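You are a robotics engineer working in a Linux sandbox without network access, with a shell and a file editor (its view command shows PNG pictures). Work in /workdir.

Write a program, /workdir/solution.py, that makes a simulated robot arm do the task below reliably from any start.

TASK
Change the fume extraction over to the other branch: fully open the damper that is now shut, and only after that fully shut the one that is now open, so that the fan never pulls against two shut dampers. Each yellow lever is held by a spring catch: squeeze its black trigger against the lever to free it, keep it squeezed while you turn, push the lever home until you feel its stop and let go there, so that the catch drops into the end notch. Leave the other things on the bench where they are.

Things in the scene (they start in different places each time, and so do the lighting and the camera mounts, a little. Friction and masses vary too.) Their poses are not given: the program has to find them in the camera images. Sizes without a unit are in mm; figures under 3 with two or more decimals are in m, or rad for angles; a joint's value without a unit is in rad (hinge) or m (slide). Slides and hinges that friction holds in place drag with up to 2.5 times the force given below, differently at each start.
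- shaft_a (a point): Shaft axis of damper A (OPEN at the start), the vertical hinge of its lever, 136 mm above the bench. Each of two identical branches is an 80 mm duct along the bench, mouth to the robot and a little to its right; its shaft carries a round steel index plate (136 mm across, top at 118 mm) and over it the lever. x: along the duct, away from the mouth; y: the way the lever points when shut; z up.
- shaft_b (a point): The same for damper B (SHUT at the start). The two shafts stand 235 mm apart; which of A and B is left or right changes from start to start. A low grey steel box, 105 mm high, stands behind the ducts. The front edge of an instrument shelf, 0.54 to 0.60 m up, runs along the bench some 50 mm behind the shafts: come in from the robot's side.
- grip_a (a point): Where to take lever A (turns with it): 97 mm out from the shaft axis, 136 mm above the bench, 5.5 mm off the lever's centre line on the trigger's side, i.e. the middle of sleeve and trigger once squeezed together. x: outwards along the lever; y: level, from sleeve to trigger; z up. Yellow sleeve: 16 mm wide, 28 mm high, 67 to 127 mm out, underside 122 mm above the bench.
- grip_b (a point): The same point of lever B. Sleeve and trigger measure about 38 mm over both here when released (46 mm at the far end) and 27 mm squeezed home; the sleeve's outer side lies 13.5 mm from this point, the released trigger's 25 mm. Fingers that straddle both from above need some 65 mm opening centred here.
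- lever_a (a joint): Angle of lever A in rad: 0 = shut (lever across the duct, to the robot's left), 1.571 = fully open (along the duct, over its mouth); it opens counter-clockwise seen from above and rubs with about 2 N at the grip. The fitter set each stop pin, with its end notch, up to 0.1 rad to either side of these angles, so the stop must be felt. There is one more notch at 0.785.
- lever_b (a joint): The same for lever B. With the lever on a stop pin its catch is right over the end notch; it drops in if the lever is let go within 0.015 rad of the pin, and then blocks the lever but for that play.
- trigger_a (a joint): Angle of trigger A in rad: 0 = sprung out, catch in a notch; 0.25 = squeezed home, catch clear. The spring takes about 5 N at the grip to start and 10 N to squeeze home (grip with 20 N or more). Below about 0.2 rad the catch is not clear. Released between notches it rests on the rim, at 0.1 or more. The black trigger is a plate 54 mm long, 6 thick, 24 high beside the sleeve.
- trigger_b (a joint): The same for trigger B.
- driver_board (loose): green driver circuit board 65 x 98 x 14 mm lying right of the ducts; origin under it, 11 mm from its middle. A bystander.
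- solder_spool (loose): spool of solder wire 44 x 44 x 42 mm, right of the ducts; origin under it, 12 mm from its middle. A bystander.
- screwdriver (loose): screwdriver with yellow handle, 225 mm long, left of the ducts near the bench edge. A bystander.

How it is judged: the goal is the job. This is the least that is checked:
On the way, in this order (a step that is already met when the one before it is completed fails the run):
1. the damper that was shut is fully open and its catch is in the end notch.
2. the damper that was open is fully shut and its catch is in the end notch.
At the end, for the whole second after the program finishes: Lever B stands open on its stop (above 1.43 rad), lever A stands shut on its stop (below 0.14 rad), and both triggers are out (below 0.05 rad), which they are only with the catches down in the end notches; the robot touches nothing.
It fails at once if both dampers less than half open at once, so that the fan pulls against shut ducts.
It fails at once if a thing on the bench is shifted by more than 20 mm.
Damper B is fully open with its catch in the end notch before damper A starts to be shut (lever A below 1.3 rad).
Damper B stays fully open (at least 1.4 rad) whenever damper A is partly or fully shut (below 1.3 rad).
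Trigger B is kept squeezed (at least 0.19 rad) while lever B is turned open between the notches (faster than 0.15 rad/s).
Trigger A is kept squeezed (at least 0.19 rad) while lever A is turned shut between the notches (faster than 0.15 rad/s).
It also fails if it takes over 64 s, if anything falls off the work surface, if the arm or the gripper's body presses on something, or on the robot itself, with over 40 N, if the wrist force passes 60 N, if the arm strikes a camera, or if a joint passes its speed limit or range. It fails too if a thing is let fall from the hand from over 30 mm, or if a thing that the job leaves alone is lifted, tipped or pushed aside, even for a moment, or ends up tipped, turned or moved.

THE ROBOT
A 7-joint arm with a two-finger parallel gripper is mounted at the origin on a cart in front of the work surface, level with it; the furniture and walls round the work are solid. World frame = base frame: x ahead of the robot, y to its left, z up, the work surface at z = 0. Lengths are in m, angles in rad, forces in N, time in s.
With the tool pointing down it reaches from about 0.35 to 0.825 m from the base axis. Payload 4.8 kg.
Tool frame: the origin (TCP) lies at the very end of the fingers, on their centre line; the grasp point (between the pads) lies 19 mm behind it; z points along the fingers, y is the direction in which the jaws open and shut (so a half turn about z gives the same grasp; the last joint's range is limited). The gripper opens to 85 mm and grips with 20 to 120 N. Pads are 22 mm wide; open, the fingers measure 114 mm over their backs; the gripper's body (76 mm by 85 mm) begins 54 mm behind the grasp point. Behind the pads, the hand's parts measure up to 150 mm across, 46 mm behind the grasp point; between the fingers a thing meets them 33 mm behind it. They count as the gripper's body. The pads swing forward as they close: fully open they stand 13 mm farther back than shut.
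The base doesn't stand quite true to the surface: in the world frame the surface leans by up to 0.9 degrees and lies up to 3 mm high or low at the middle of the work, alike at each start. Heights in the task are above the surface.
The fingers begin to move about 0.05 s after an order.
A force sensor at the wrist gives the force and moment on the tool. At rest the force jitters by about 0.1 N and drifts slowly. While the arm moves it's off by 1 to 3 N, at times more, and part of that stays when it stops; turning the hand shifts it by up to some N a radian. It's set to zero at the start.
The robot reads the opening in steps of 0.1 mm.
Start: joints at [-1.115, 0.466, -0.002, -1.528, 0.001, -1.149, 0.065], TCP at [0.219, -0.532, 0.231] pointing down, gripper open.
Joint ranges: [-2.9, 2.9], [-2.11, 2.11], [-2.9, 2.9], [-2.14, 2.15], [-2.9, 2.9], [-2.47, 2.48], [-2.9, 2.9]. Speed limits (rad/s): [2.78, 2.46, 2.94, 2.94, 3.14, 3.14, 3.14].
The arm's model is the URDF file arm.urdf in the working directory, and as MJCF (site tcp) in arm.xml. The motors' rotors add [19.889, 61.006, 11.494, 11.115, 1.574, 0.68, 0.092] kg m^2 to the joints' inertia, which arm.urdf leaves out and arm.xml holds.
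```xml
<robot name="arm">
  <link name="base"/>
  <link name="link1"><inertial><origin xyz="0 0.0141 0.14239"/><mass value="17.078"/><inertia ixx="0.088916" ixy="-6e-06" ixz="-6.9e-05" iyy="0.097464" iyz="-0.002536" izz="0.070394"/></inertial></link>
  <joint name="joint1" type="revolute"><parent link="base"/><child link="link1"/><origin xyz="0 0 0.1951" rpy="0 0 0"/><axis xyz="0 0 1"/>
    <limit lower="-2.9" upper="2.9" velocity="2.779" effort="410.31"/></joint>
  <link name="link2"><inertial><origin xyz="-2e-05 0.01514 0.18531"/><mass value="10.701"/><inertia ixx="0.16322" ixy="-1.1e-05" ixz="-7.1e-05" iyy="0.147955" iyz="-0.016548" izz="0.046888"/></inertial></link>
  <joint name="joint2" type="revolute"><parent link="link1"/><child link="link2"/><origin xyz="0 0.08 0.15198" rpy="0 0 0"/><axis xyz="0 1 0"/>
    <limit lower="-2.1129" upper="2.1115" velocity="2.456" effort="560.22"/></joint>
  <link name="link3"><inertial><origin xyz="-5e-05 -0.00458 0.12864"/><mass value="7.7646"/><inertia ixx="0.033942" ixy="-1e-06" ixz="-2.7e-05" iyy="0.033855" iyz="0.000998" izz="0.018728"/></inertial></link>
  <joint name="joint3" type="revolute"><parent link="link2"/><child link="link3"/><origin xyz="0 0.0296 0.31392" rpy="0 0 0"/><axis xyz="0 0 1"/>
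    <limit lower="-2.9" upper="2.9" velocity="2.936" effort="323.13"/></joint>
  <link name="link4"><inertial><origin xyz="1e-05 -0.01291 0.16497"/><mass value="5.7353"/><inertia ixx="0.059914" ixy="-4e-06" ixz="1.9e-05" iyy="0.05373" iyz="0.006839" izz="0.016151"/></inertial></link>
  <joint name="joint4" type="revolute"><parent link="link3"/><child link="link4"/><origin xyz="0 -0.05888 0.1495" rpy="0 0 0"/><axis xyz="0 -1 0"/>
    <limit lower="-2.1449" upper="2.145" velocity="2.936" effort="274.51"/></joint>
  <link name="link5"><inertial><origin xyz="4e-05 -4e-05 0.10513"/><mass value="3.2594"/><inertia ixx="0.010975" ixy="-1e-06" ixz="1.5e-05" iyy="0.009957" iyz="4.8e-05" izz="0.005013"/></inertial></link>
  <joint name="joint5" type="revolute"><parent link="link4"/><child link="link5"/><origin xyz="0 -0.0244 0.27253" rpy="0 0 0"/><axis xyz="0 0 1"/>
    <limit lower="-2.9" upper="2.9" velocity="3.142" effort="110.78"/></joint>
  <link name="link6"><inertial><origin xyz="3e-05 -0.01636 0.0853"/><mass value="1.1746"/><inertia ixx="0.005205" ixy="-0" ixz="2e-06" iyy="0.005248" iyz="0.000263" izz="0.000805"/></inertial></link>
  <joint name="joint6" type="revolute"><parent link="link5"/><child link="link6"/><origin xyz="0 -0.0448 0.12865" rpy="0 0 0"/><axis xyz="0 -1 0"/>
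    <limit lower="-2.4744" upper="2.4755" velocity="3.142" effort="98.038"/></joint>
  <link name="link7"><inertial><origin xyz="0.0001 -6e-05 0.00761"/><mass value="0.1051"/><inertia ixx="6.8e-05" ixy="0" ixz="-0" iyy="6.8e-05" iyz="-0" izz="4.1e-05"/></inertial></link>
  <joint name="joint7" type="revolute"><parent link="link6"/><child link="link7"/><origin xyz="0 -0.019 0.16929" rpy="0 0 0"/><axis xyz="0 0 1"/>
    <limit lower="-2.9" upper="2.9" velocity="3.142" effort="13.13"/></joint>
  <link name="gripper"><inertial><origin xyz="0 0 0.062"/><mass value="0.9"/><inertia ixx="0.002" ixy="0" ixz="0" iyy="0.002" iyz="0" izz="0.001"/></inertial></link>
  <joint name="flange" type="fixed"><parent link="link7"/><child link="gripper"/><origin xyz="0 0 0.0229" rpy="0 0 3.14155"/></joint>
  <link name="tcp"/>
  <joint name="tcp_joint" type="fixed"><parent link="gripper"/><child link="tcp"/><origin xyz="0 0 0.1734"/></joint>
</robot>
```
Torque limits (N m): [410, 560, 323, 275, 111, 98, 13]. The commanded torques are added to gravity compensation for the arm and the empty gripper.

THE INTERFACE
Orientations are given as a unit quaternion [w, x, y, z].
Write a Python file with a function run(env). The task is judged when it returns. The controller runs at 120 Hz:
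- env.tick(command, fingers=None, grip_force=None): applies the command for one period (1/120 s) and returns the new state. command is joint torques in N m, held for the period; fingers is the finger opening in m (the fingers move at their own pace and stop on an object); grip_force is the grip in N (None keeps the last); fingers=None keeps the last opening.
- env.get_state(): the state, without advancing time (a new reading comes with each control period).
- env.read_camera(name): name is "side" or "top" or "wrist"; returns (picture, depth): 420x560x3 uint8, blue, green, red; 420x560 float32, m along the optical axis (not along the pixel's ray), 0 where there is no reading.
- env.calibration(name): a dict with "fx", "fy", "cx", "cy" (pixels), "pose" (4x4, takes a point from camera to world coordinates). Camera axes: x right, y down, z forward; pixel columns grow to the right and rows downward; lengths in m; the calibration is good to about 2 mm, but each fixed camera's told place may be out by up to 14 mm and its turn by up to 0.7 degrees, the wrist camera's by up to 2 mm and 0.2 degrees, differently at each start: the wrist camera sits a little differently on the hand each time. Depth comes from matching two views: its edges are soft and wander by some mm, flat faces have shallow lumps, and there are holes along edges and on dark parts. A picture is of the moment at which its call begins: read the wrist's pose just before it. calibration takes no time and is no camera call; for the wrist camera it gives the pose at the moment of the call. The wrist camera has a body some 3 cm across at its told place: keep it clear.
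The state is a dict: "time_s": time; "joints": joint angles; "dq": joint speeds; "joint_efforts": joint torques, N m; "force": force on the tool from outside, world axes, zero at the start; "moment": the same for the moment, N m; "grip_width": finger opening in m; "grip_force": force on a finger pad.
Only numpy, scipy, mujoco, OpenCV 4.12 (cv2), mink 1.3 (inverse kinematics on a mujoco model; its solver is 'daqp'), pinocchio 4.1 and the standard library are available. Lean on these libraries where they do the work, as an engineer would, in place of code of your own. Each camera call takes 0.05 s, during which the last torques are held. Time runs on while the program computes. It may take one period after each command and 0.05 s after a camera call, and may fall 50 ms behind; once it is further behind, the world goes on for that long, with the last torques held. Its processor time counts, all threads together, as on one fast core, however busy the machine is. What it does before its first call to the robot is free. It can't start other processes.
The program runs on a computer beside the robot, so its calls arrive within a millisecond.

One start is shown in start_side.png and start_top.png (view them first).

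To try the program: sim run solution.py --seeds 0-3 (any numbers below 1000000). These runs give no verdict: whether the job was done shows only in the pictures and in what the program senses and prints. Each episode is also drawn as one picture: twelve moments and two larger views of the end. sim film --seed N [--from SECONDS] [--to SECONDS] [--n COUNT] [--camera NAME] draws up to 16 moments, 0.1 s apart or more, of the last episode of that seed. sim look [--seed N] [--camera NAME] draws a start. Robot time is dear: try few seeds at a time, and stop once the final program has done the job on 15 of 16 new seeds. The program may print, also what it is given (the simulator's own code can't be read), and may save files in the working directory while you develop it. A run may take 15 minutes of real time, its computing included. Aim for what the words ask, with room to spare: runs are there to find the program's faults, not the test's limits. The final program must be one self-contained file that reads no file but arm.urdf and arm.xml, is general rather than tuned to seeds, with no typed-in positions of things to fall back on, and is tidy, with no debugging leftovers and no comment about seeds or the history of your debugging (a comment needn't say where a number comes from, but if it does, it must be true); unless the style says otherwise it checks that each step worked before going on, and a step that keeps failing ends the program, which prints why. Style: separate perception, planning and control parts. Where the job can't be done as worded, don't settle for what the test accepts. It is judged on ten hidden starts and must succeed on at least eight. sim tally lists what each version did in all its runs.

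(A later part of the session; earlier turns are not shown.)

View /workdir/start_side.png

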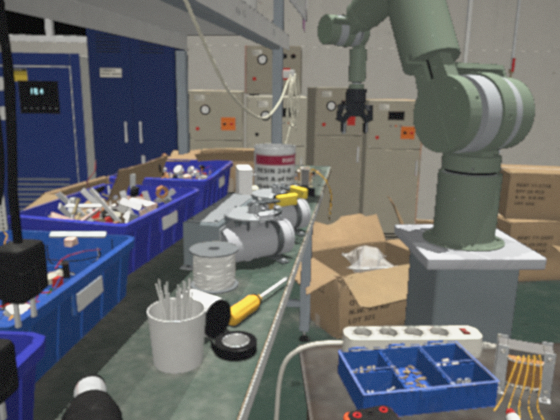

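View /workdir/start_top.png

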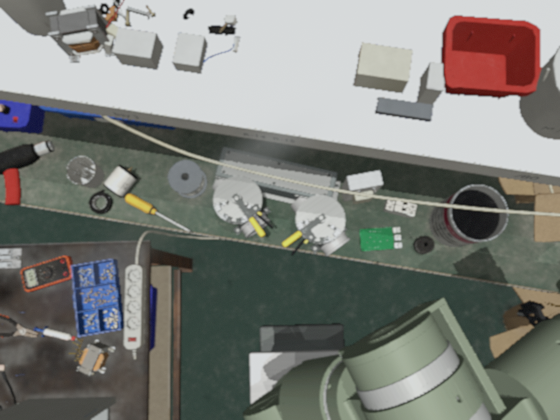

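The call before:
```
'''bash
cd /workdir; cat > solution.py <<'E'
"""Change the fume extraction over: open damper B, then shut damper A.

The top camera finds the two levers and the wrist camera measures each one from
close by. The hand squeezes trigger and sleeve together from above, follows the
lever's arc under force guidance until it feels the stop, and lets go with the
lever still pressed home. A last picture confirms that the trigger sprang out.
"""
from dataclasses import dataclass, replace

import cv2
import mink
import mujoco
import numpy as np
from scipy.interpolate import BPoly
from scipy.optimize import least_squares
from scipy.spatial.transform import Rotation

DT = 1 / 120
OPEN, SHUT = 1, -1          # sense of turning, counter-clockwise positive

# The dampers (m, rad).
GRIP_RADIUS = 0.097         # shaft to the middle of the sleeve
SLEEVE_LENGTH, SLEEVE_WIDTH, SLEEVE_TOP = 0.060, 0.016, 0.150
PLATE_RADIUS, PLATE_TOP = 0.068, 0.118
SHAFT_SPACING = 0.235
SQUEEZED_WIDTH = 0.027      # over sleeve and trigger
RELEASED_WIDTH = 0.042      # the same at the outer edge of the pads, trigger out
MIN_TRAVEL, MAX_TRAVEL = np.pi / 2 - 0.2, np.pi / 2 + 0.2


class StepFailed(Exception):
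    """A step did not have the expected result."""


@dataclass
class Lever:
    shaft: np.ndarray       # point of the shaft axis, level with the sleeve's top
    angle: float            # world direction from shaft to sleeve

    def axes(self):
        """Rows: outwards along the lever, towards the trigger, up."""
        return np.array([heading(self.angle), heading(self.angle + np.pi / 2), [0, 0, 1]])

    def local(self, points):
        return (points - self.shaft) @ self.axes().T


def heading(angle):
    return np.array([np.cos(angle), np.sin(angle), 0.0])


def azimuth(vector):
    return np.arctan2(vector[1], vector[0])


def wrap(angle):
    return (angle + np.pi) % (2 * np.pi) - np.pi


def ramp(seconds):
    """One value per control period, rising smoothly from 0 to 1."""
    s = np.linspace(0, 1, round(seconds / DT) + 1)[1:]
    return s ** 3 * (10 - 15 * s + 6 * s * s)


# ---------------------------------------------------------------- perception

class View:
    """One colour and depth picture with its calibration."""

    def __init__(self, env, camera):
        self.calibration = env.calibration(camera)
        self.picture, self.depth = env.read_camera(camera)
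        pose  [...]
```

```text
seed 2: ran (35.96 s, 0.16 s of it while the program computed)
  peaks (forces smoothed over 0.04 s; joint_speed as a share of its limit): {'wrist_N': 22.83, 'joint_speed': 0.48}
  printed:
    damper B: turned 1.572 rad, trigger gap 29.3 mm (29.9 mm at first)
    damper A: turned 1.552 rad, trigger gap 30.4 mm (29.9 mm at first)
    changed over: B is latched open, A is latched shut
    data/p2_1799214349515.pkl
seed 2 drawn, picture: /workdir/pics/film_6_2.png
1 run
6.61 squeez cmd 58.0 w 58.0 gf  0.0 turn 0.000 side 13.0 [ 0.00  0.00  0.00] tw 0.000 F [ 0.02  0.07  0.01] M [ 0.00  0.00  0.01]
6.71 squeez cmd 57.7 w 58.0 gf  0.0 turn 0.000 side 13.0 [ 0.00  0.00  0.00] tw 0.000 F [ 0.01  0.02  0.08] M [ 0.00  0.00 -0.00]
6.81 squeez cmd 56.5 w 57.4 gf  0.0 turn 0.000 side 13.0 [ 0.00  0.00  0.00] tw 0.000 F [-0.04  0.02  0.03] M [ 0.01 -0.00  0.00]
6.91 squeez cmd 54.3 w 55.8 gf  0.0 turn 0.000 side 13.0 [ 0.00  0.00  0.00] tw 0.000 F [ 0.04 -0.04  0.06] M [-0.00  0.01 -0.00]
7.01 squeez cmd 50.8 w 53.0 gf  0.0 turn 0.000 side 13.0 [ 0.00  0.00  0.00] tw 0.000 F [ 0.08 -0.05  0.06] M [-0.00  0.00  0.00]
7.11 squeez cmd 46.3 w 49.1 gf  0.0 turn 0.000 side 13.0 [ 0.00  0.00  0.00] tw 0.000 F [ 0.07 -0.00  0.03] M [-0.00 -0.00 -0.00]
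7.21 squeez cmd 41.1 w 44.3 gf  0.0 turn 0.000 side 13.0 [ 0.00  0.00  0.00] tw 0.000 F [-0.04 -0.03  0.07] M [ 0.00 -0.00 -0.00]
7.31 squeez cmd 35.7 w 39.1 gf  8.3 turn 0.000 side 11.8 [ 0.02 -0.10  0.21] tw 0.000 F [ 2.97 -5.80 10.89] M [-1.11 -0.07  0.36]
7.41 squeez cmd 30.4 w 33.6 gf  4.2 turn 0.000 side 9.0 [ 0.09 -0.36  1.32] tw 0.000 F [ 1.74  2.27  6.66] M [ 0.46  0.00 -0.07]
7.51 squeez cmd 25.6 w 28.6 gf  6.8 turn 0.000 side 6.5 [ 0.22 -0.24  1.87] tw 0.000 F [ 4.46  1.86  2.98] M [ 0.48 -0.63 -0.00]
7.61 squeez cmd 21.8 w 25.9 gf 39.6 turn 0.000 side 5.0 [ 0.58 -0.21  1.89] tw 0.000 F [ 6.38  2.14 -1.64] M [ 0.85 -1.21 -0.02]
7.71 squeez cmd 19.1 w 25.9 gf 40.5 turn 0.000 side 5.0 [ 0.84 -0.20  1.40] tw 0.000 F [ 1.76 -1.61 -3.61] M [ 0.08 -0.52  0.09]
7.81 squeez cmd 17.6 w 25.9 gf 40.1 turn 0.000 side 5.0 [ 0.92 -0.24  1.17] tw 0.000 F [ 2.92 -2.03 -6.88] M [-0.03 -0.88  0.05]
7.91 squeez cmd 17.0 w 25.9 gf 40.1 turn 0.000 side 5.0 [ 1.27 -0.26  0.85] tw 0.000 F [ 5.72 -1.03 -2.84] M [ 0.07 -1.23 -0.01]
8.01 squeez cmd 17.0 w 25.9 gf 39.9 turn 0.000 side 5.0 [ 1.87 -0.26  0.61] tw 0.000 F [ 7.19  0.20 -1.33] M [ 0.27 -1.46 -0.03]
8.11 squeez cmd 17.0 w 25.9 gf 39.8 turn 0.000 side 5.0 [ 2.26 -0.26  0.48] tw 0.000 F [ 0.58 -0.60 -3.01] M [ 0.12 -0.39 -0.03]
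8.21 squeez cmd 17.0 w 25.9 gf 39.6 turn 0.000 side 5.0 [ 2.23 -0.26  0.45] tw 0.000 F [-3.68  0.79 -1.23] M [ 0.35  0.43 -0.12]
8.31 squeez cmd 17.0 w 25.9 gf 39.6 turn 0.000 side 5.0 [ 1.84 -0.26  0.45] tw 0.000 F [-4.79  0.84 -1.50] M [ 0.36  0.64 -0.13]
8.41 squeez cmd 0.0 w 25.9 gf 39.6 turn 0.000 side 5.0 [ 1.43 -0.26  0.44] tw 0.000 F [-4.89  0.86 -1.43] M [ 0.37  0.62 -0.13]
8.51 squeez cmd 0.0 w 25.9 gf 39.6 turn 0.000 side 5.0 [ 1.00 -0.26  0.44] tw 0.000 F [-4.87  0.91 -1.60] M [ 0.36  0.63 -0.13]
8.61 turn_h cmd 0.0 w 25.9 gf 39.8 turn 0.002 side 5.0 [ 0.58 -0.26  0.44] tw 0.000 F [-5.07  0.86 -1.53] M [ 0.37  0.63 -0.25]
8.71 turn_h cmd 0.0 w 25.8 gf 40.5 turn 0.014 side 5.0 [ 0.01 -0.26 -0.18] tw 0.000 F [ -6.62   0.76 -15.20] M [ 0.45  0.31 -0.51]
8.81 turn_h cmd 0.0 w 25.8 gf 41.5 turn 0.039 side 5.0 [-0.43 -0.26 -0.68] tw 0.000 F [-10.71  -2.55   1.84] M [-0.55  1.64 -0.05]
8.91 turn_h cmd 0.0 w 25.8 gf 42.6 turn 0.075 side 5.0 [-2.41 -0.26 -0.49] tw 0.000 F [-11.80  -1.57   9.69] M [-0.25  2.51 -0.19]
9.01 turn_h cmd 0.0 w 25.8 gf 42.2 turn 0.124 side 5.0 [-3.01 -0.26 -0.02] tw 0.000 F [-2.58  1.21  2.77] M [ 0.44  0.78 -0.47]
9.11 turn_h cmd 0.0 w 25.8 gf 41.9 turn 0.179 side 5.0 [-2.91 -0.26  0.46] tw 0.000 F [ 3.87  1.75  1.94] M [ 0.62 -0.50 -0.55]
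9.21 turn_h cmd 0.0 w 25.8 gf 41.9 turn 0.234 side 5.0 [-2.40 -0.26  0.62] tw 0.000 F [ 7.32  0.67  3.58] M [ 0.46 -1.10 -0.49]
9.31 turn_h cmd 0.0 w 25.8 gf 41.8 turn 0.289 side 5.0 [-1.77 -0.26  0.68] tw 0.000 F [ 7.17  0.46  3.04] M [ 0.28 -1.23 -0.43]
9.41 turn_h cmd 0.0 w 25.8 gf 41.2 turn 0.344 side 5.0 [-1.18 -0.26  0.78] tw 0.000 F [ 5.21  0.03 -1.06] M [ 0.17 -1.06 -0.39]
9.51 turn_h cmd 0.0 w 25.8 gf 41.2 turn 0.399 side 5.0 [-0.77 -0.26  0.78] tw 0.000 F [ 4.09  0.51 -1.00] M [ 0.06 -0.97 -0.39]
9.61 turn_h cmd 0.0 w 25.8 gf 41.1 turn 0.454 side 5.0 [-0.52 -0.26  0.78] tw 0.000 F [ 3.00  0.28 -1.45] M [-0.01 -0.89 -0.37]
9.71 turn_h cmd 0.0 w 25.8 gf 41.0 turn 0.509 side 5.0 [-0.38 -0.26  0.78] tw 0.000 F [ 2.10 -0.08 -0.94] M [-0.08 -0.81 -0.37]
9.81 turn_h cmd 0.0 w 25.8 gf 40.8 turn 0.564 side 5.0 [-0.14 -0.26  0.75] tw 0.000 F [ 3.94  0.18 -2.75] M [-0.16 -1.12 -0.35]
9.91 turn_h cmd 0.0 w 25.8 gf 40.6 turn 0.619 side 5.0 [ 0.26 -0.26  0.62] tw 0.000 F [ 5.51  0.06 -2.93] M [-0.31 -1.50 -0.35]
10.01 turn_h cmd 0.0 w 25.8 gf 40.5 turn 0.674 side 5.0 [ 0.87 -0.26  0.42] tw 0.000 F [ 8.32 -0.59 -1.80] M [-0.54 -1.96 -0.30]
10.11 turn_h cmd 0.0 w 25.8 gf 40.9 turn 0.729 side 5.0 [ 1.25 -0.26  0.12] tw 0.000 F [ 1.07  0.46 -0.86] M [-0.48 -0.80 -0.43]
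10.21 turn_h cmd 0.0 w 25.8 gf 40.6 turn 0.784 side 5.0 [ 1.24 -0.26  0.17] tw 0.000 F [-2.72  1.33 -0.44] M [-0.26  0.04 -0.54]
10.31 turn_h cmd 0.0 w 25.8 gf 41.1 turn 0.839 side 5.0 [ 0.99 -0.26  0.18] tw 0.000 F [-3.32  1.58  2.50] M [-0.12  0.24 -0.60]
10.41 turn_h cmd 0.0 w 25.8 gf 40.8 turn 0.894 side 5.0 [ 0.76 -0.26  0.29] tw 0.000 F [-3.67  1.94  0.96] M [ 0.05  0.44 -0.67]
10.51 turn_h cmd 0.0 w 25.8 gf 40.9 turn 0.949 side 5.0 [ 0.54 -0.26  0.41] tw 0.000 F [-3.29  2.16  2.70] M [ 0.12  0.48 -0.73]
10.61 turn_h cmd 0.0 w 25.8 gf 40.9 turn 1.004 side 5.0 [ 0.32 -0.26  0.43] tw 0.000 F [-2.61  2.35  2.15] M [ 0.14  0.32 -0.75]
10.71 turn_h cmd 0.0 w 25.8 gf 40.9 turn 1.059 side 5.0 [ 0.18 -0.26  0.50] tw 0.000 F [-2.60  1.56  1.49] M [ 0.19  0.23 -0.77]
10.81 turn_h cmd 0.0 w 25.8 gf 40.8 turn 1.112 side 5.0 [ 0.15 -0.26  0.54] tw 0.000 F [-1.44  2.50  1.48] M [ 0.16  0.15 -0.76]
10.91 turn_h cmd 0.0 w 25.8 gf 40.8 turn 1.160 side 5.0 [ 0.15 -0.26  0.54] tw 0.000 F [-1.09  2.90  1.33] M [ 0.19  0.11 -0.76]
11.01 turn_h cmd 0.0 w 25.8 gf 40.8 turn 1.201 side 5.0 [ 0.15 -0.26  0.54] tw 0.000 F [-0.84  3.07  0.56] M [ 0.24  0.00 -0.80]
11.11 turn_h cmd 0.0 w 25.8 gf 41.0 turn 1.237 side 5.0 [ 0.15 -0.26  0.55] tw 0.000 F [-1.30  3.02  2.80] M [ 0.29  0.27 -0.85]
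11.21 turn_h cmd 0.0 w 25.8 gf 41.2 turn 1.266 side 5.0 [-0.09 -0.26  0.82] tw 0.000 F [-6.52  3.35  5.72] M [ 0.27  1.22 -0.89]
11.31 turn_h cmd 0.0 w 25.8 gf 41.3 turn 1.289 side 5.0 [-0.99 -0.26  1.71] tw 0.000 F [-4.26  3.03  8.37] M [ 0.20  0.95 -0.84]
11.41 turn_h cmd 0.0 w 25.8 gf 40.9 turn 1.307 side 5.0 [-1.09 -0.26  1.97] tw 0.000 F [-3.01  4.24 -1.11] M [ 0.49  0.36 -0.96]
11.51 turn_h cmd 0.0 w 25.8 gf 41.0 turn 1.319 side 5.0 [-0.89 -0.26  1.97] tw 0.000 F [ 5.13  4.78 -1.95] M [ 0.67 -1.13 -1.01]
11.61 turn_h cmd 0.0 w 25.8 gf 40.8 turn 1.331 side 5.0 [-0.59 -0.26  1.59] tw 0.000 F [ 4.40  4.66 -5.59] M [ 0.72 -1.16 -1.06]
11.71 turn_h cmd 0.0 w 25.8 gf 40.4 turn 1.343 side 5.0 [-0.45 -0.26  0.86] tw 0.000 F [ 2.40  4.08 -9.61] M [ 0.57 -0.97 -0.96]
11.81 turn_h cmd 0.0 w 25.8 gf 40.7 turn 1.355 side 5.0 [-0.21 -0.26  0.26] tw 0.000 F [ 4.02  3.89 -2.85] M [ 0.44 -1.05 -0.91]
11.91 turn_h cmd 0.0 w 25.8 gf 40.9 turn 1.367 side 5.0 [ 0.08 -0.26 -0.02] tw 0.000 F [ 4.27  3.83 -2.66] M [ 0.41 -1.07 -0.90]
12.01 turn_h cmd 0.0 w 25.8 gf 40.8 turn 1.379 side 5.0 [ 0.41 -0.26 -0.04] tw 0.000 F [ 3.54  3.76 -1.56] M [ 0.38 -0.89 -0.90]
12.11 turn_h cmd 0.0 w 25.8 gf 41.0 turn 1.391 side 5.0 [ 0.64 -0.26 -0.14] tw 0.000 F [ 3.63  3.64 -0.70] M [ 0.34 -0.87 -0.90]
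12.21 turn_h cmd 0.0 w 25.8 gf 41.0 turn 1.403 side 5.0 [ 0.86 -0.26 -0.14] tw 0.000 F [ 2.71  3.76  0.46] M [ 0.32 -0.70 -0.89]
12.31 turn_h cmd 0.0 w 25.8 gf 41.0 turn 1.415 side 5.0 [ 0.97 -0.26 -0.14] tw 0.000 F [ 2.12  3.79  0.53] M [ 0.31 -0.58 -0.88]
12.41 turn_h cmd 0.0 w 25.8 gf 41.1 turn 1.427 side 5.0 [ 1.04 -0.26 -0.13] tw 0.000 F [ 1.93  3.47  2.02] M [ 0.29 -0.47 -0.89]
12.51 turn_h cmd 0.0 w 25.8 gf 41.0 turn 1.439 side 5.0 [ 1.05 -0.26 -0.10] tw 0.000 F [ 1.39  4.18  1.45] M [ 0.30 -0.37 -0.90]
12.61 turn_h cmd 0.0 w 25.8 gf 41.0 turn 1.451 side 5.0 [ 1.05 -0.26 -0.08] tw 0.000 F [ 1.15  4.06  1.41] M [ 0.32 -0.27 -0.92]
12.71 turn_h cmd 0.0 w 25.8 gf 41.0 turn 1.463 side 5.0 [ 1.05 -0.26 -0.05] tw 0.000 F [ 0.31  4.04  1.36] M [ 0.31 -0.14 -0.92]
12.81 turn_h cmd 0.0 w 25.8 gf 40.9 turn 1.475 side 5.0 [ 1.05 -0.26 -0.05] tw 0.000 F [-0.40  3.48  1.02] M [ 0.31 -0.06 -0.92]
12.91 turn_h cmd 0.0 w 25.8 gf 40.9 turn 1.487 side 5.0 [ 1.05 -0.26 -0.05] tw 0.000 F [-0.80  3.40  0.66] M [ 0.32  0.04 -0.92]
13.01 turn_h cmd 0.0 w 25.8 gf 41.0 turn 1.499 side 5.0 [ 1.05 -0.26 -0.05] tw 0.000 F [-1.04  3.77  0.90] M [ 0.31  0.07 -0.92]
13.11 turn_h cmd 0.0 w 25.8 gf 40.9 turn 1.511 side 5.0 [ 1.05 -0.26 -0.05] tw 0.000 F [-1.31  3.78  0.69] M [ 0.31  0.07 -0.92]
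13.21 turn_h cmd 0.0 w 25.8 gf 41.0 turn 1.523 side 5.0 [ 1.05 -0.26 -0.05] tw 0.000 F [-1.07  3.91  0.59] M [ 0.32  0.10 -0.93]
13.31 turn_h cmd 0.0 w 25.8 gf 41.0 turn 1.535 side 5.0 [ 1.05 -0.26 -0.05] tw 0.000 F [-1.18  3.25  1.08] M [ 0.31  0.10 -0.93]
13.41 turn_h cmd 0.0 w 25.8 gf 41.0 turn 1.547 side 5.0 [ 1.05 -0.26 -0.05] tw 0.000 F [-1.01  3.96  0.50] M [ 0.33  0.08 -0.94]
13.51 turn_h cmd 0.0 w 25.8 gf 41.0 turn 1.559 side 5.0 [ 1.05 -0.26 -0.05] tw 0.000 F [-1.09  3.71  0.22] M [ 0.33  0.08 -0.93]
13.61 turn_h cmd 0.0 w 25.8 gf 41.0 turn 1.571 side 5.0 [ 1.05 -0.26 -0.05] tw 0.000 F [-0.63  3.89  0.07] M [ 0.33  0.07 -0.93]
13.71 turn_h cmd 0.0 w 25.8 gf 41.5 turn 1.583 side 5.0 [ 1.05 -0.26 -0.05] tw 0.000 F [-1.43  2.18  0.00] M [ 0.06  0.12 -0.89]
13.81 turn_h cmd 0.0 w 25.8 gf 42.2 turn 1.595 side 5.0 [ 1.05 -0.26 -0.05] tw 0.000 F [-1.52  0.28  0.12] M [-0.24  0.16 -0.88]
13.91 turn_h cmd 0.0 w 25.8 gf 42.8 turn 1.607 side 5.0 [ 1.05 -0.26 -0.05] tw 0.000 F [-1.80 -2.02  0.85] M [-0.60  0.22 -0.85]
14.01 turn_h cmd 0.0 w 25.8 gf 43.5 turn 1.619 side 5.0 [ 1.00 -0.26 -0.05] tw 0.000 F [-1.46 -4.34  1.57] M [-0.98  0.27 -0.81]
14.11 turn_h cmd 0.0 w 25.8 gf 44.2 turn 1.630 side 5.0 [ 0.96 -0.26 -0.04] tw 0.000 F [-2.27 -6.59  1.80] M [-1.38  0.34 -0.74]
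14.21 turn_h cmd 0.0 w 25.8 gf 44.6 turn 1.638 side 5.0 [ 0.88 -0.26 -0.03] tw 0.000 F [-1.93 -8.60  1.28] M [-1.68  0.32 -0.69]
14.31 turn_h cmd 0.0 w 25.8 gf 44.9 turn 1.644 side 5.0 [ 0.83 -0.26  0.01] tw 0.000 F [-2.25 -9.92  1.39] M [-1.88  0.35 -0.67]
14.41 turn_h cmd 0.0 w 25.8 gf 45.1 turn 1.648 side 5.0 [ 0.77 -0.26  0.01] tw 0.000 F [ -1.66 -10.59   1.35] M [-2.03  0.27 -0.65]
14.51 turn_h cmd 0.0 w 25.8 gf 45.2 turn 1.651 side 5.0 [ 0.76 -0.26  0.01] tw 0.000 F [ -1.64 -11.77   0.52] M [-2.21  0.27 -0.58]
14.61 turn_h cmd 0.0 w 25.8 gf 45.3 turn 1.652 side 5.0 [ 0.75 -0.26  0.01] tw 0.000 F [ -1.47 -12.53   1.55] M [-2.35  0.23 -0.55]
14.71 turn_h cmd 0.0 w 25.8 gf 45.2 turn 1.652 side 5.0 [ 0.75 -0.26  0.01] tw 0.000 F [ -1.67 -12.90   0.64] M [-2.43  0.22 -0.53]
14.81 let_go cmd 21.8 w 25.8 gf 45.2 turn 1.652 side 5.0 [ 0.73 -0.26  0.01] tw 0.000 F [ -1.72 -12.72   0.39] M [-2.42  0.26 -0.52]
14.91 let_go cmd 22.1 w 25.8 gf 45.2 turn 1.652 side 5.0 [ 0.73 -0.26  0.01] tw 0.000 F [ -1.75 -12.83   0.48] M [-2.42  0.25 -0.53]
15.01 let_go cmd 23.0 w 25.8 gf 45.2 turn 1.652 side 5.0 [ 0.73 -0.26  0.01] tw 0.000 F [ -1.80 -12.79   0.48] M [-2.43  0.25 -0.53]
15.11 let_go cmd 24.6 w 25.8 gf 45.2 turn 1.652 side 5.1 [ 0.73 -0.26  0.01] tw 0.000 F [ -1.73 -13.03   0.44] M [-2.44  0.26 -0.53]
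15.21 let_go cmd 26.9 w 25.8 gf 45.1 turn 1.652 side 5.0 [ 0.73 -0.26  0.01] tw 0.000 F [ -3.43 -13.90   0.92] M [-2.64  0.58 -0.41]
15.31 let_go cmd 29.7 w 28.0 gf 15.1 turn 1.652 side 5.8 [ 0.73 -0.26  0.01] tw 0.000 F [ -2.94 -16.90  -6.30] M [-2.86  0.28  0.22]
15.41 let_go cmd 33.0 w 31.1 gf 11.6 turn 1.652 side 7.0 [ 0.73 -0.26  0.01] tw 0.000 F [ -5.23 -15.30 -15.11] M [-2.37  0.39  0.27]
15.51 let_go cmd 36.4 w 34.3 gf  7.0 turn 1.652 side 8.4 [ 0.73 -0.26  0.01] tw 0.000 F [ -5.16 -15.17 -12.09] M [-2.20  0.40  0.33]
15.61 let_go cmd 39.6 w 37.7 gf  6.7 turn 1.652 side 9.8 [ 0.73 -0.26  0.01] tw 0.000 F [ -4.29 -14.36 -11.77] M [-2.06  0.29  0.29]
15.71 let_go cmd 42.4 w 40.7 gf  6.5 turn 1.652 side 11.2 [ 0.73 -0.26  0.01] tw 0.000 F [ -3.86 -13.90 -11.82] M [-1.97  0.15  0.30]
15.81 let_go cmd 44.5 w 43.3 gf  6.7 turn 1.652 side 12.4 [ 0.73 -0.26  0.01] tw 0.000 F [ -3.49 -14.04 -12.01] M [-1.94  0.09  0.29]
15.91 let_go cmd 46.0 w 45.2 gf  6.4 turn 1.652 side 13.3 [ 0.73 -0.26  0.01] tw 0.000 F [ -3.08 -14.02 -12.00] M [-1.88  0.00  0.29]
16.01 let_go cmd 46.8 w 46.4 gf  6.4 turn 1.652 side 13.8 [ 0.73 -0.26  0.01] tw 0.000 F [ -2.52 -13.55 -11.69] M [-1.84 -0.05  0.29]
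16.11 let_go cmd 47.0 w 46.9 gf  6.2 turn 1.652 side 14.0 [ 0.73 -0.26  0.01] tw 0.000 F [ -2.11 -13.68 -11.68] M [-1.80 -0.11  0.30]
16.21 let_go cmd 47.0 w 47.0 gf  6.3 turn 1.652 side 14.0 [ 0.73 -0.26  0.01] tw 0.000 F [ -2.52 -13.68 -11.29] M [-1.83 -0.04  0.29]
16.31 let_go cmd 47.0 w 47.0 gf  6.3 turn 1.652 side 13.9 [ 0.73 -0.26  0.01] tw 0.000 F [ -2.49 -13.62 -11.25] M [-1.83 -0.04  0.29]
16.41 spread cmd 47.1 w 47.0 gf  6.0 turn 1.652 side 13.9 [ 0.73 -0.26  0.01] tw 0.000 F [ -2.63 -13.22 -11.53] M [-1.76 -0.04  0.28]
16.51 spread cmd 47.6 w 47.3 gf  6.0 turn 1.652 side 13.9 [ 0.73 -0.26  0.01] tw 0.000 F [ -2.72 -13.13 -11.18] M [-1.76 -0.01  0.28]
16.61 spread cmd 48.7 w 48.0 gf  5.5 turn 1.652 side 13.8 [ 0.73 -0.26  0.01] tw 0.000 F [ -3.15 -12.33 -10.44] M [-1.60  0.09  0.24]
16.71 spread cmd 50.4 w 49.3 gf  4.9 turn 1.652 side 13.6 [ 0.73 -0.26  0.01] tw 0.000 F [ -3.40 -10.86  -8.83] M [-1.38  0.20  0.18]
16.81 spread cmd 52.3 w 51.1 gf  3.9 turn 1.652 side 13.5 [ 0.73 -0.26  0.01] tw 0.000 F [-3.26 -8.83 -6.77] M [-1.08  0.23  0.14]
16.91 spread cmd 54.4 w 53.2 gf  3.0 turn 1.652 side 13.3 [ 0.73 -0.26  0.01] tw 0.000 F [-2.74 -6.85 -4.84] M [-0.77  0.20  0.08]
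17.01 spread cmd 56.1 w 55.1 gf  3.6 turn 1.652 side 13.2 [ 0.73 -0.26  0.01] tw 0.000 F [-3.11 -8.44 -6.26] M [-1.00  0.21  0.10]
17.11 spread cmd 57.3 w 56.6 gf  1.7 turn 1.652 side 13.1 [ 0.73 -0.26  0.01] tw 0.000 F [-1.61 -4.83 -3.13] M [-0.42  0.05  0.04]
17.21 spread cmd 57.9 w 57.6 gf  0.9 turn 1.652 side 13.0 [ 0.73 -0.26  0.01] tw 0.000 F [-0.80 -2.82 -1.34] M [-0.13 -0.03  0.01]
17.31 spread cmd 58.0 w 58.0 gf  0.4 turn 1.652 side 13.0 [ 0.73 -0.26  0.01] tw 0.000 F [-0.01 -1.98 -0.66] M [ 0.01 -0.17  0.02]
17.41 spread cmd 58.0 w 58.0 gf  0.2 turn 1.652 side 13.0 [ 0.73 -0.26  0.01] tw 0.000 F [ 0.36 -1.57 -0.00] M [ 0.07 -0.21  0.01]
23.21 squeez cmd 58.0 w 58.0 gf  0.0 turn 0.000 side 13.0 [ 0.00  0.00  0.00] tw 0.000 F [-0.14 -0.01 -0.02] M [ 0.01  0.00 -0.00]
23.31 squeez cmd 57.4 w 57.8 gf  0.0 turn 0.000 side 13.0 [ 0.00  0.00  0.00] tw 0.000 F [-0.08  0.06  0.04] M [ 0.02 -0.00 -0.01]
23.41 squeez cmd 55.9 w 57.0 gf  0.0 turn 0.000 side 13.0 [ 0.00  0.00  0.00] tw 0.000 F [-0.16 -0.05 -0.06] M [ 0.01  0.00 -0.00]
23.51 squeez cmd 53.2 w 55.0 gf  0.0 turn 0.000 side 13.0 [ 0.00  0.00  0.00] tw 0.000 F [ 0.02 -0.03  0.01] M [ 0.01 -0.01 -0.00]
23.61 squeez cmd 49.4 w 51.8 gf  0.0 turn 0.000 side 13.0 [ 0.00  0.00  0.00] tw 0.000 F [-0.04  0.03 -0.07] M [ 0.02  0.00 -0.01]
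23.71 squeez cmd 44.6 w 47.6 gf  0.0 turn 0.000 side 13.0 [ 0.00  0.00  0.00] tw 0.000 F [ 0.06  0.00 -0.05] M [ 0.02 -0.01 -0.00]
23.81 squeez cmd 39.3 w 42.6 gf  0.0 turn 0.000 side 13.0 [ 0.00  0.00  0.00] tw 0.000 F [-0.01 -0.01  0.01] M [ 0.01  0.01 -0.01]
23.91 squeez cmd 33.9 w 37.3 gf  8.5 turn 0.000 side 10.9 [-0.16 -0.16  0.43] tw 0.000 F [-6.32 -6.08  8.73] M [-1.22  1.04  0.04]
24.01 squeez cmd 28.7 w 31.9 gf  7.4 turn 0.000 side 8.2 [-0.44 -0.63  0.79] tw 0.000 F [-4.16 -2.21  3.00] M [-0.42  0.73  0.09]
24.11 squeez cmd 24.2 w 27.0 gf 10.5 turn 0.000 side 5.7 [-0.58 -0.66  1.26] tw 0.000 F [-2.05 -2.05  3.02] M [-0.46  0.19  0.23]
24.21 squeez cmd 20.7 w 25.8 gf 39.8 turn 0.000 side 4.9 [-0.69 -0.54  1.34] tw 0.000 F [ 0.13  4.32  1.71] M [ 0.42 -0.11 -0.14]
24.31 squeez cmd 18.5 w 25.8 gf 39.8 turn 0.000 side 4.9 [-0.69 -0.18  1.36] tw 0.000 F [ 0.58  4.31  1.58] M [ 0.40 -0.19 -0.13]
24.41 squeez cmd 17.3 w 25.8 gf 39.8 turn 0.000 side 4.9 [-0.69  0.17  1.37] tw 0.000 F [ 0.58  4.39  1.64] M [ 0.40 -0.19 -0.13]
24.51 squeez cmd 17.0 w 25.8 gf 39.8 turn 0.000 side 4.9 [-0.69  0.53  1.40] tw 0.000 F [ 0.56  4.40  1.64] M [ 0.40 -0.19 -0.13]
24.61 squeez cmd 17.0 w 25.8 gf 39.8 turn 0.000 side 4.9 [-0.69  0.88  1.42] tw 0.000 F [ 0.58  4.38  1.81] M [ 0.40 -0.19 -0.12]
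24.71 squeez cmd 17.0 w 25.8 gf 40.2 turn 0.000 side 4.9 [-0.69  1.24  1.78] tw 0.000 F [ 0.11  4.31  6.24] M [ 0.34 -0.15 -0.16]
24.81 squeez cmd 17.0 w 25.8 gf 40.8 turn 0.000 side 4.9 [-0.69  1.59  2.37] tw 0.000 F [-0.58  3.79  6.24] M [ 0.30 -0.03 -0.34]
24.91 squeez cmd 0.0 w 25.8 gf 40.4 turn 0.000 side 4.9 [-0.73  1.72  2.85] tw 0.000 F [ 1.00  1.63  1.83] M [-0.02 -0.26 -0.32]
25.01 squeez cmd 0.0 w 25.8 gf 40.1 turn 0.000 side 4.9 [-0.68  1.72  2.78] tw 0.000 F [ 1.65  0.44 -4.10] M [-0.18 -0.31 -0.22]
25.11 squeez cmd 0.0 w 25.8 gf 40.5 turn 0.000 side 4.9 [-0.64  1.72  2.19] tw 0.000 F [ 0.54 -1.09 -5.74] M [-0.49 -0.10 -0.13]
25.21 turn_h cmd 0.0 w 25.8 gf 40.8 turn -0.005 side 4.9 [-0.52  1.72  1.97] tw 0.000 F [ 4.37 -2.61 -2.67] M [-0.80 -0.83 -0.02]
25.31 turn_h cmd 0.0 w 25.8 gf 41.3 turn -0.021 side 4.9 [-0.11  1.72  1.81] tw 0.000 F [ 6.00 -3.73 -3.60] M [-1.05 -1.19  0.46]
25.41 turn_h cmd 0.0 w 25.8 gf 44.3 turn -0.050 side 4.9 [ 0.67  1.72  0.99] tw 0.000 F [  8.33 -10.88  -9.79] M [-2.15 -1.52  1.16]
25.51 turn_h cmd 0.0 w 25.8 gf 46.3 turn -0.090 side 4.9 [ 1.40  1.72  0.74] tw 0.000 F [  7.93 -13.84   0.56] M [-2.74 -1.50  1.43]
25.61 turn_h cmd 0.0 w 25.8 gf 45.2 turn -0.142 side 4.9 [ 1.78  1.72  0.72] tw 0.000 F [  3.95 -12.43   0.17] M [-2.49 -0.95  1.30]
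25.71 turn_h cmd 0.0 w 25.8 gf 44.0 turn -0.197 side 4.9 [ 2.06  1.72  0.94] tw 0.000 F [  1.04 -10.49   2.36] M [-2.18 -0.52  1.12]
25.81 turn_h cmd 0.0 w 25.8 gf 43.5 turn -0.252 side 4.9 [ 2.06  1.72  0.97] tw 0.000 F [-1.32 -8.99  3.35] M [-1.88 -0.19  0.97]
25.91 turn_h cmd 0.0 w 25.8 gf 42.9 turn -0.307 side 4.9 [ 1.94  1.72  1.15] tw 0.000 F [-3.46 -7.32  1.74] M [-1.64  0.12  0.86]
26.01 turn_h cmd 0.0 w 25.8 gf 42.6 turn -0.362 side 4.9 [ 1.63  1.72  1.35] tw 0.000 F [-4.56 -6.73  2.11] M [-1.44  0.32  0.80]
26.11 turn_h cmd 0.0 w 25.8 gf 42.6 turn -0.417 side 4.9 [ 1.27  1.72  1.49] tw 0.000 F [-4.79 -5.89  3.28] M [-1.31  0.45  0.75]
26.21 turn_h cmd 0.0 w 25.8 gf 42.7 turn -0.472 side 4.9 [ 0.89  1.72  1.55] tw 0.000 F [-4.61 -6.11  2.93] M [-1.19  0.45  0.72]
26.31 turn_h cmd 0.0 w 25.8 gf 42.8 turn -0.527 side 4.9 [ 0.47  1.72  1.75] tw 0.000 F [-5.65 -5.91  3.57] M [-1.19  0.70  0.72]
26.41 turn_h cmd 0.0 w 25.8 gf 43.4 turn -0.582 side 4.9 [-0.29  1.72  2.29] tw 0.000 F [-10.51  -6.89   8.92] M [-1.30  1.43  0.73]
26.51 turn_h cmd 0.0 w 25.8 gf 42.8 turn -0.637 side 4.9 [-1.68  1.72  3.34] tw 0.000 F [-11.11  -7.93   3.26] M [-1.40  1.66  0.82]
26.61 turn_h cmd 0.0 w 25.8 gf 43.1 turn -0.692 side 4.9 [-2.48  1.72  2.86] tw 0.000 F [-4.64 -8.51 -3.52] M [-1.35  0.61  0.90]
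26.71 turn_h cmd 0.0 w 25.8 gf 42.8 turn -0.747 side 4.9 [-2.68  1.72  2.75] tw 0.000 F [-0.70 -9.18 -5.70] M [-1.37 -0.02  0.97]
26.81 turn_h cmd 0.0 w 25.8 gf 43.3 turn -0.802 side 4.9 [-2.66  1.72  2.55] tw 0.000 F [ 3.01 -8.88  0.17] M [-1.44 -0.66  1.03]
26.91 turn_h cmd 0.0 w 25.8 gf 43.4 turn -0.857 side 4.9 [-2.39  1.72  2.37] tw 0.000 F [ 3.02 -9.50 -3.53] M [-1.44 -0.64  1.05]
27.01 turn_h cmd 0.0 w 25.8 gf 43.4 turn -0.912 side 4.9 [-2.08  1.72  2.26] tw 0.000 F [  4.28 -10.07  -3.44] M [-1.48 -0.72  1.08]
27.11 turn_h cmd 0.0 w 25.8 gf 44.1 turn -0.967 side 4.9 [-1.97  1.72  2.04] tw 0.000 F [  3.36 -11.10  -0.31] M [-1.64 -0.67  1.13]
27.21 turn_h cmd 0.0 w 25.8 gf 44.1 turn -1.022 side 4.9 [-1.83  1.72  1.95] tw 0.000 F [  0.31 -11.47  -4.24] M [-1.67 -0.18  1.15]
27.31 turn_h cmd 0.0 w 25.8 gf 44.8 turn -1.077 side 4.9 [-1.83  1.72  1.82] tw 0.000 F [  1.12 -12.29  -0.90] M [-1.85 -0.24  1.22]
27.41 turn_h cmd 0.0 w 25.8 gf 45.2 turn -1.129 side 4.9 [-1.81  1.72  1.73] tw 0.000 F [  3.42 -12.17   0.03] M [-1.90 -0.58  1.26]
27.51 turn_h cmd 0.0 w 25.8 gf 44.9 turn -1.174 side 4.9 [-1.46  1.72  1.81] tw 0.000 F [  4.89 -11.72   1.93] M [-1.68 -1.00  1.21]
27.61 turn_h cmd 0.0 w 25.8 gf 44.6 turn -1.214 side 4.9 [-0.99  1.72  1.87] tw 0.000 F [  5.24 -10.21   2.35] M [-1.46 -1.11  1.15]
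27.71 turn_h cmd 0.0 w 25.8 gf 44.3 turn -1.247 side 4.9 [-0.55  1.72  1.95] tw 0.000 F [  4.73 -10.41   1.76] M [-1.25 -1.01  1.09]
27.81 turn_h cmd 0.0 w 25.8 gf 44.2 turn -1.274 side 4.9 [-0.18  1.72  1.97] tw 0.000 F [ 3.34 -9.54  1.54] M [-1.10 -0.83  1.04]
27.91 turn_h cmd 0.0 w 25.8 gf 44.1 turn -1.296 side 4.9 [ 0.07  1.72  1.97] tw 0.000 F [ 3.07 -9.28  1.73] M [-1.00 -0.71  1.00]
28.01 turn_h cmd 0.0 w 25.8 gf 44.1 turn -1.311 side 4.9 [ 0.22  1.72  1.98] tw 0.000 F [ 2.08 -9.68  1.21] M [-0.95 -0.55  0.98]
28.11 turn_h cmd 0.0 w 25.8 gf 44.1 turn -1.323 side 4.9 [ 0.27  1.72  1.98] tw 0.000 F [ 1.85 -9.56  1.36] M [-0.99 -0.47  1.00]
28.21 turn_h cmd 0.0 w 25.8 gf 44.1 turn -1.335 side 4.9 [ 0.27  1.72  1.98] tw 0.000 F [ 1.19 -9.46  0.90] M [-0.96 -0.38  1.01]
28.31 turn_h cmd 0.0 w 25.8 gf 44.2 turn -1.347 side 4.9 [ 0.27  1.72  1.98] tw 0.000 F [ 0.72 -9.27  1.06] M [-0.96 -0.28  1.00]
28.41 turn_h cmd 0.0 w 25.8 gf 44.2 turn -1.359 side 4.9 [ 0.27  1.72  1.98] tw 0.000 F [ 0.29 -9.74  1.27] M [-0.95 -0.20  1.00]
28.51 turn_h cmd 0.0 w 25.8 gf 44.3 turn -1.371 side 4.9 [ 0.27  1.72  1.98] tw 0.000 F [-0.11 -9.90  0.91] M [-0.96 -0.12  1.00]
28.61 turn_h cmd 0.0 w 25.8 gf 44.3 turn -1.383 side 4.9 [ 0.27  1.72  1.98] tw 0.000 F [-0.61 -9.79  0.93] M [-0.94 -0.05  1.00]
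28.71 turn_h cmd 0.0 w 25.8 gf 44.4 turn -1.395 side 4.9 [ 0.27  1.72  1.98] tw 0.000 F [ -1.38 -10.01   1.08] M [-0.96  0.01  1.01]
28.81 turn_h cmd 0.0 w 25.8 gf 44.4 turn -1.407 side 4.9 [ 0.27  1.72  1.98] tw 0.000 F [ -1.51 -10.16   0.80] M [-0.96  0.11  1.01]
28.91 turn_h cmd 0.0 w 25.8 gf 44.4 turn -1.419 side 4.9 [ 0.27  1.72  1.98] tw 0.000 F [-1.46 -9.96  0.38] M [-0.94  0.21  1.00]
29.01 turn_h cmd 0.0 w 25.8 gf 44.5 turn -1.431 side 4.9 [ 0.27  1.72  1.98] tw 0.000 F [ -1.65 -10.19   1.23] M [-0.98  0.20  1.01]
29.11 turn_h cmd 0.0 w 25.8 gf 44.6 turn -1.443 side 4.9 [ 0.23  1.72  1.98] tw 0.000 F [ -1.89 -10.02   0.36] M [-0.99  0.19  1.02]
29.21 turn_h cmd 0.0 w 25.8 gf 44.7 turn -1.455 side 4.9 [ 0.20  1.72  1.98] tw 0.000 F [-1.80 -9.80  1.05] M [-1.01  0.19  1.04]
29.31 turn_h cmd 0.0 w 25.8 gf 44.7 turn -1.467 side 4.9 [ 0.18  1.72  1.98] tw 0.000 F [ -1.37 -10.06   0.27] M [-1.03  0.17  1.04]
29.41 turn_h cmd 0.0 w 25.8 gf 44.8 turn -1.479 side 4.9 [ 0.18  1.72  1.98] tw 0.000 F [ -1.29 -10.28   0.55] M [-1.02  0.18  1.05]
29.51 turn_h cmd 0.0 w 25.8 gf 44.8 turn -1.491 side 4.9 [ 0.18  1.72  1.98] tw 0.000 F [ -1.20 -10.53   0.61] M [-1.02  0.16  1.06]
29.61 turn_h cmd 0.0 w 25.8 gf 44.9 turn -1.503 side 4.9 [ 0.18  1.72  1.98] tw 0.000 F [ -1.07 -10.31   0.46] M [-1.02  0.15  1.05]
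29.71 turn_h cmd 0.0 w 25.8 gf 44.9 turn -1.515 side 4.9 [ 0.18  1.72  1.98] tw 0.000 F [ -0.59 -10.35   0.16] M [-1.03  0.12  1.06]
29.81 turn_h cmd 0.0 w 25.8 gf 44.9 turn -1.527 side 4.9 [ 0.18  1.72  1.98] tw 0.000 F [ -0.62 -10.27  -0.16] M [-1.03  0.11  1.06]
29.91 turn_h cmd 0.0 w 25.8 gf 45.0 turn -1.539 side 4.9 [ 0.18  1.72  1.98] tw 0.000 F [ -0.64 -10.06  -0.67] M [-1.02  0.11  1.06]
30.01 turn_h cmd 0.0 w 25.8 gf 45.0 turn -1.551 side 4.9 [ 0.18  1.72  1.98] tw 0.000 F [ -0.54 -10.21  -0.68] M [-1.03  0.06  1.07]
30.11 turn_h cmd 0.0 w 25.8 gf 45.1 turn -1.563 side 4.9 [ 0.18  1.72  1.98] tw 0.000 F [ -0.38 -10.52  -0.72] M [-1.03  0.03  1.08]
30.21 turn_h cmd 0.0 w 25.8 gf 44.8 turn -1.575 side 4.9 [ 0.18  1.72  1.98] tw 0.000 F [-0.27 -9.50 -1.24] M [-0.85  0.13  1.14]
30.31 turn_h cmd 0.0 w 25.8 gf 44.7 turn -1.587 side 4.9 [ 0.18  1.72  1.98] tw 0.000 F [-0.91 -8.04 -0.27] M [-0.61  0.17  1.23]
30.41 turn_h cmd 0.0 w 25.8 gf 44.6 turn -1.599 side 4.9 [ 0.18  1.72  1.98] tw 0.000 F [-1.35 -6.41  0.02] M [-0.37  0.27  1.34]
30.51 turn_h cmd 0.0 w 25.8 gf 44.5 turn -1.611 side 4.9 [ 0.16  1.72  1.98] tw 0.000 F [-1.67 -4.38 -0.08] M [-0.08  0.31  1.43]
30.61 turn_h cmd 0.0 w 25.8 gf 44.4 turn -1.623 side 4.9 [ 0.12  1.72  1.98] tw 0.000 F [-1.91 -2.97  0.14] M [ 0.20  0.35  1.53]
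30.71 turn_h cmd 0.0 w 25.8 gf 44.3 turn -1.635 side 4.9 [ 0.09  1.72  1.98] tw 0.000 F [-1.84 -0.41  0.60] M [ 0.54  0.36  1.63]
30.81 turn_h cmd 0.0 w 25.8 gf 43.6 turn -1.647 side 4.9 [ 0.05  1.72  1.99] tw 0.000 F [-0.49  2.67  2.40] M [ 1.15  0.06  1.62]
30.91 turn_h cmd 0.0 w 25.8 gf 43.2 turn -1.659 side 4.9 [ 0.03  1.72  2.06] tw 0.000 F [-2.17  5.63  0.90] M [ 1.66  0.35  1.67]
31.01 turn_h cmd 0.0 w 25.8 gf 43.2 turn -1.668 side 4.9 [ 0.01  1.72  2.08] tw 0.000 F [-1.21  7.60  1.62] M [ 1.96  0.18  1.75]
31.11 turn_h cmd 0.0 w 25.8 gf 43.1 turn -1.675 side 4.9 [-0.01  1.72  2.08] tw 0.000 F [-1.04  9.30  1.16] M [ 2.29  0.14  1.75]
31.21 turn_h cmd 0.0 w 25.8 gf 42.9 turn -1.680 side 4.9 [-0.01  1.72  2.08] tw 0.000 F [-1.25 10.48  0.34] M [ 2.48  0.20  1.79]
31.31 turn_h cmd 0.0 w 25.8 gf 42.6 turn -1.683 side 4.9 [-0.03  1.72  2.08] tw 0.000 F [-1.56 11.65 -0.09] M [ 2.72  0.24  1.75]
31.41 turn_h cmd 0.0 w 25.8 gf 42.4 turn -1.684 side 4.9 [-0.03  1.72  2.08] tw 0.000 F [-0.33 12.36 -0.88] M [ 2.85  0.07  1.75]
31.51 turn_h cmd 0.0 w 25.8 gf 42.3 turn -1.685 side 4.9 [-0.03  1.72  2.08] tw 0.000 F [-0.37 12.72 -1.83] M [ 2.92  0.10  1.73]
31.61 spread cmd 25.8 w 25.8 gf 42.3 turn -1.685 side 4.9 [-0.03  1.72  2.01] tw 0.000 F [ 0.15 12.87 -2.27] M [ 2.95  0.00  1.75]
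31.71 spread cmd 26.4 w 25.8 gf 42.3 turn -1.685 side 5.1 [-0.03  1.72  2.01] tw 0.000 F [ 0.34 12.92 -2.05] M [ 2.97 -0.03  1.74]
31.81 spread cmd 28.6 w 27.1 gf 11.1 turn -1.685 side 5.6 [-0.03  1.72  2.01] tw 0.000 F [-9.75 18.86  3.18] M [ 3.73  1.62  0.92]
31.91 spread cmd 32.6 w 30.0 gf  8.4 turn -1.685 side 6.6 [-0.03  1.72  2.01] tw 0.000 F [-16.00  16.30  -1.63] M [ 3.06  3.00  0.73]
32.01 spread cmd 37.9 w 34.6 gf  6.8 turn -1.685 side 7.9 [-0.03  1.72  2.01] tw 0.000 F [ -8.83  13.54 -10.84] M [ 2.39  1.99  0.55]
32.11 spread cmd 43.9 w 40.3 gf  3.8 turn -1.685 side 9.5 [-0.03  1.72  2.01] tw 0.000 F [-5.76  7.94 -6.81] M [ 1.41  1.26  0.35]
32.21 spread cmd 49.6 w 46.2 gf  3.1 turn -1.685 side 10.9 [-0.03  1.72  2.01] tw 0.000 F [-3.90  5.93 -5.91] M [ 1.06  0.94  0.26]
32.31 spread cmd 54.1 w 51.5 gf  2.6 turn -1.685 side 12.0 [-0.03  1.72  2.01] tw 0.000 F [-3.81  4.52 -4.77] M [ 0.84  0.86  0.23]
32.41 spread cmd 56.9 w 55.4 gf  2.4 turn -1.685 side 12.7 [-0.03  1.72  2.01] tw 0.000 F [-3.45  3.54 -1.97] M [ 0.67  0.71  0.19]
32.51 spread cmd 57.9 w 57.5 gf  2.3 turn -1.685 side 13.0 [-0.03  1.72  2.01] tw 0.000 F [-4.64  3.90 -3.19] M [ 0.62  0.95  0.22]
32.61 spread cmd 58.0 w 58.0 gf  2.2 turn -1.685 side 13.0 [-0.03  1.72  2.01] tw 0.000 F [-4.41  3.71 -2.91] M [ 0.61  0.88  0.22]
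[[  0.25   0.06]
 [  4.12   0.06]
 [ 18.89   0.06]
 [ 20.69   0.06]
 [ 34.15   0.06]]
```

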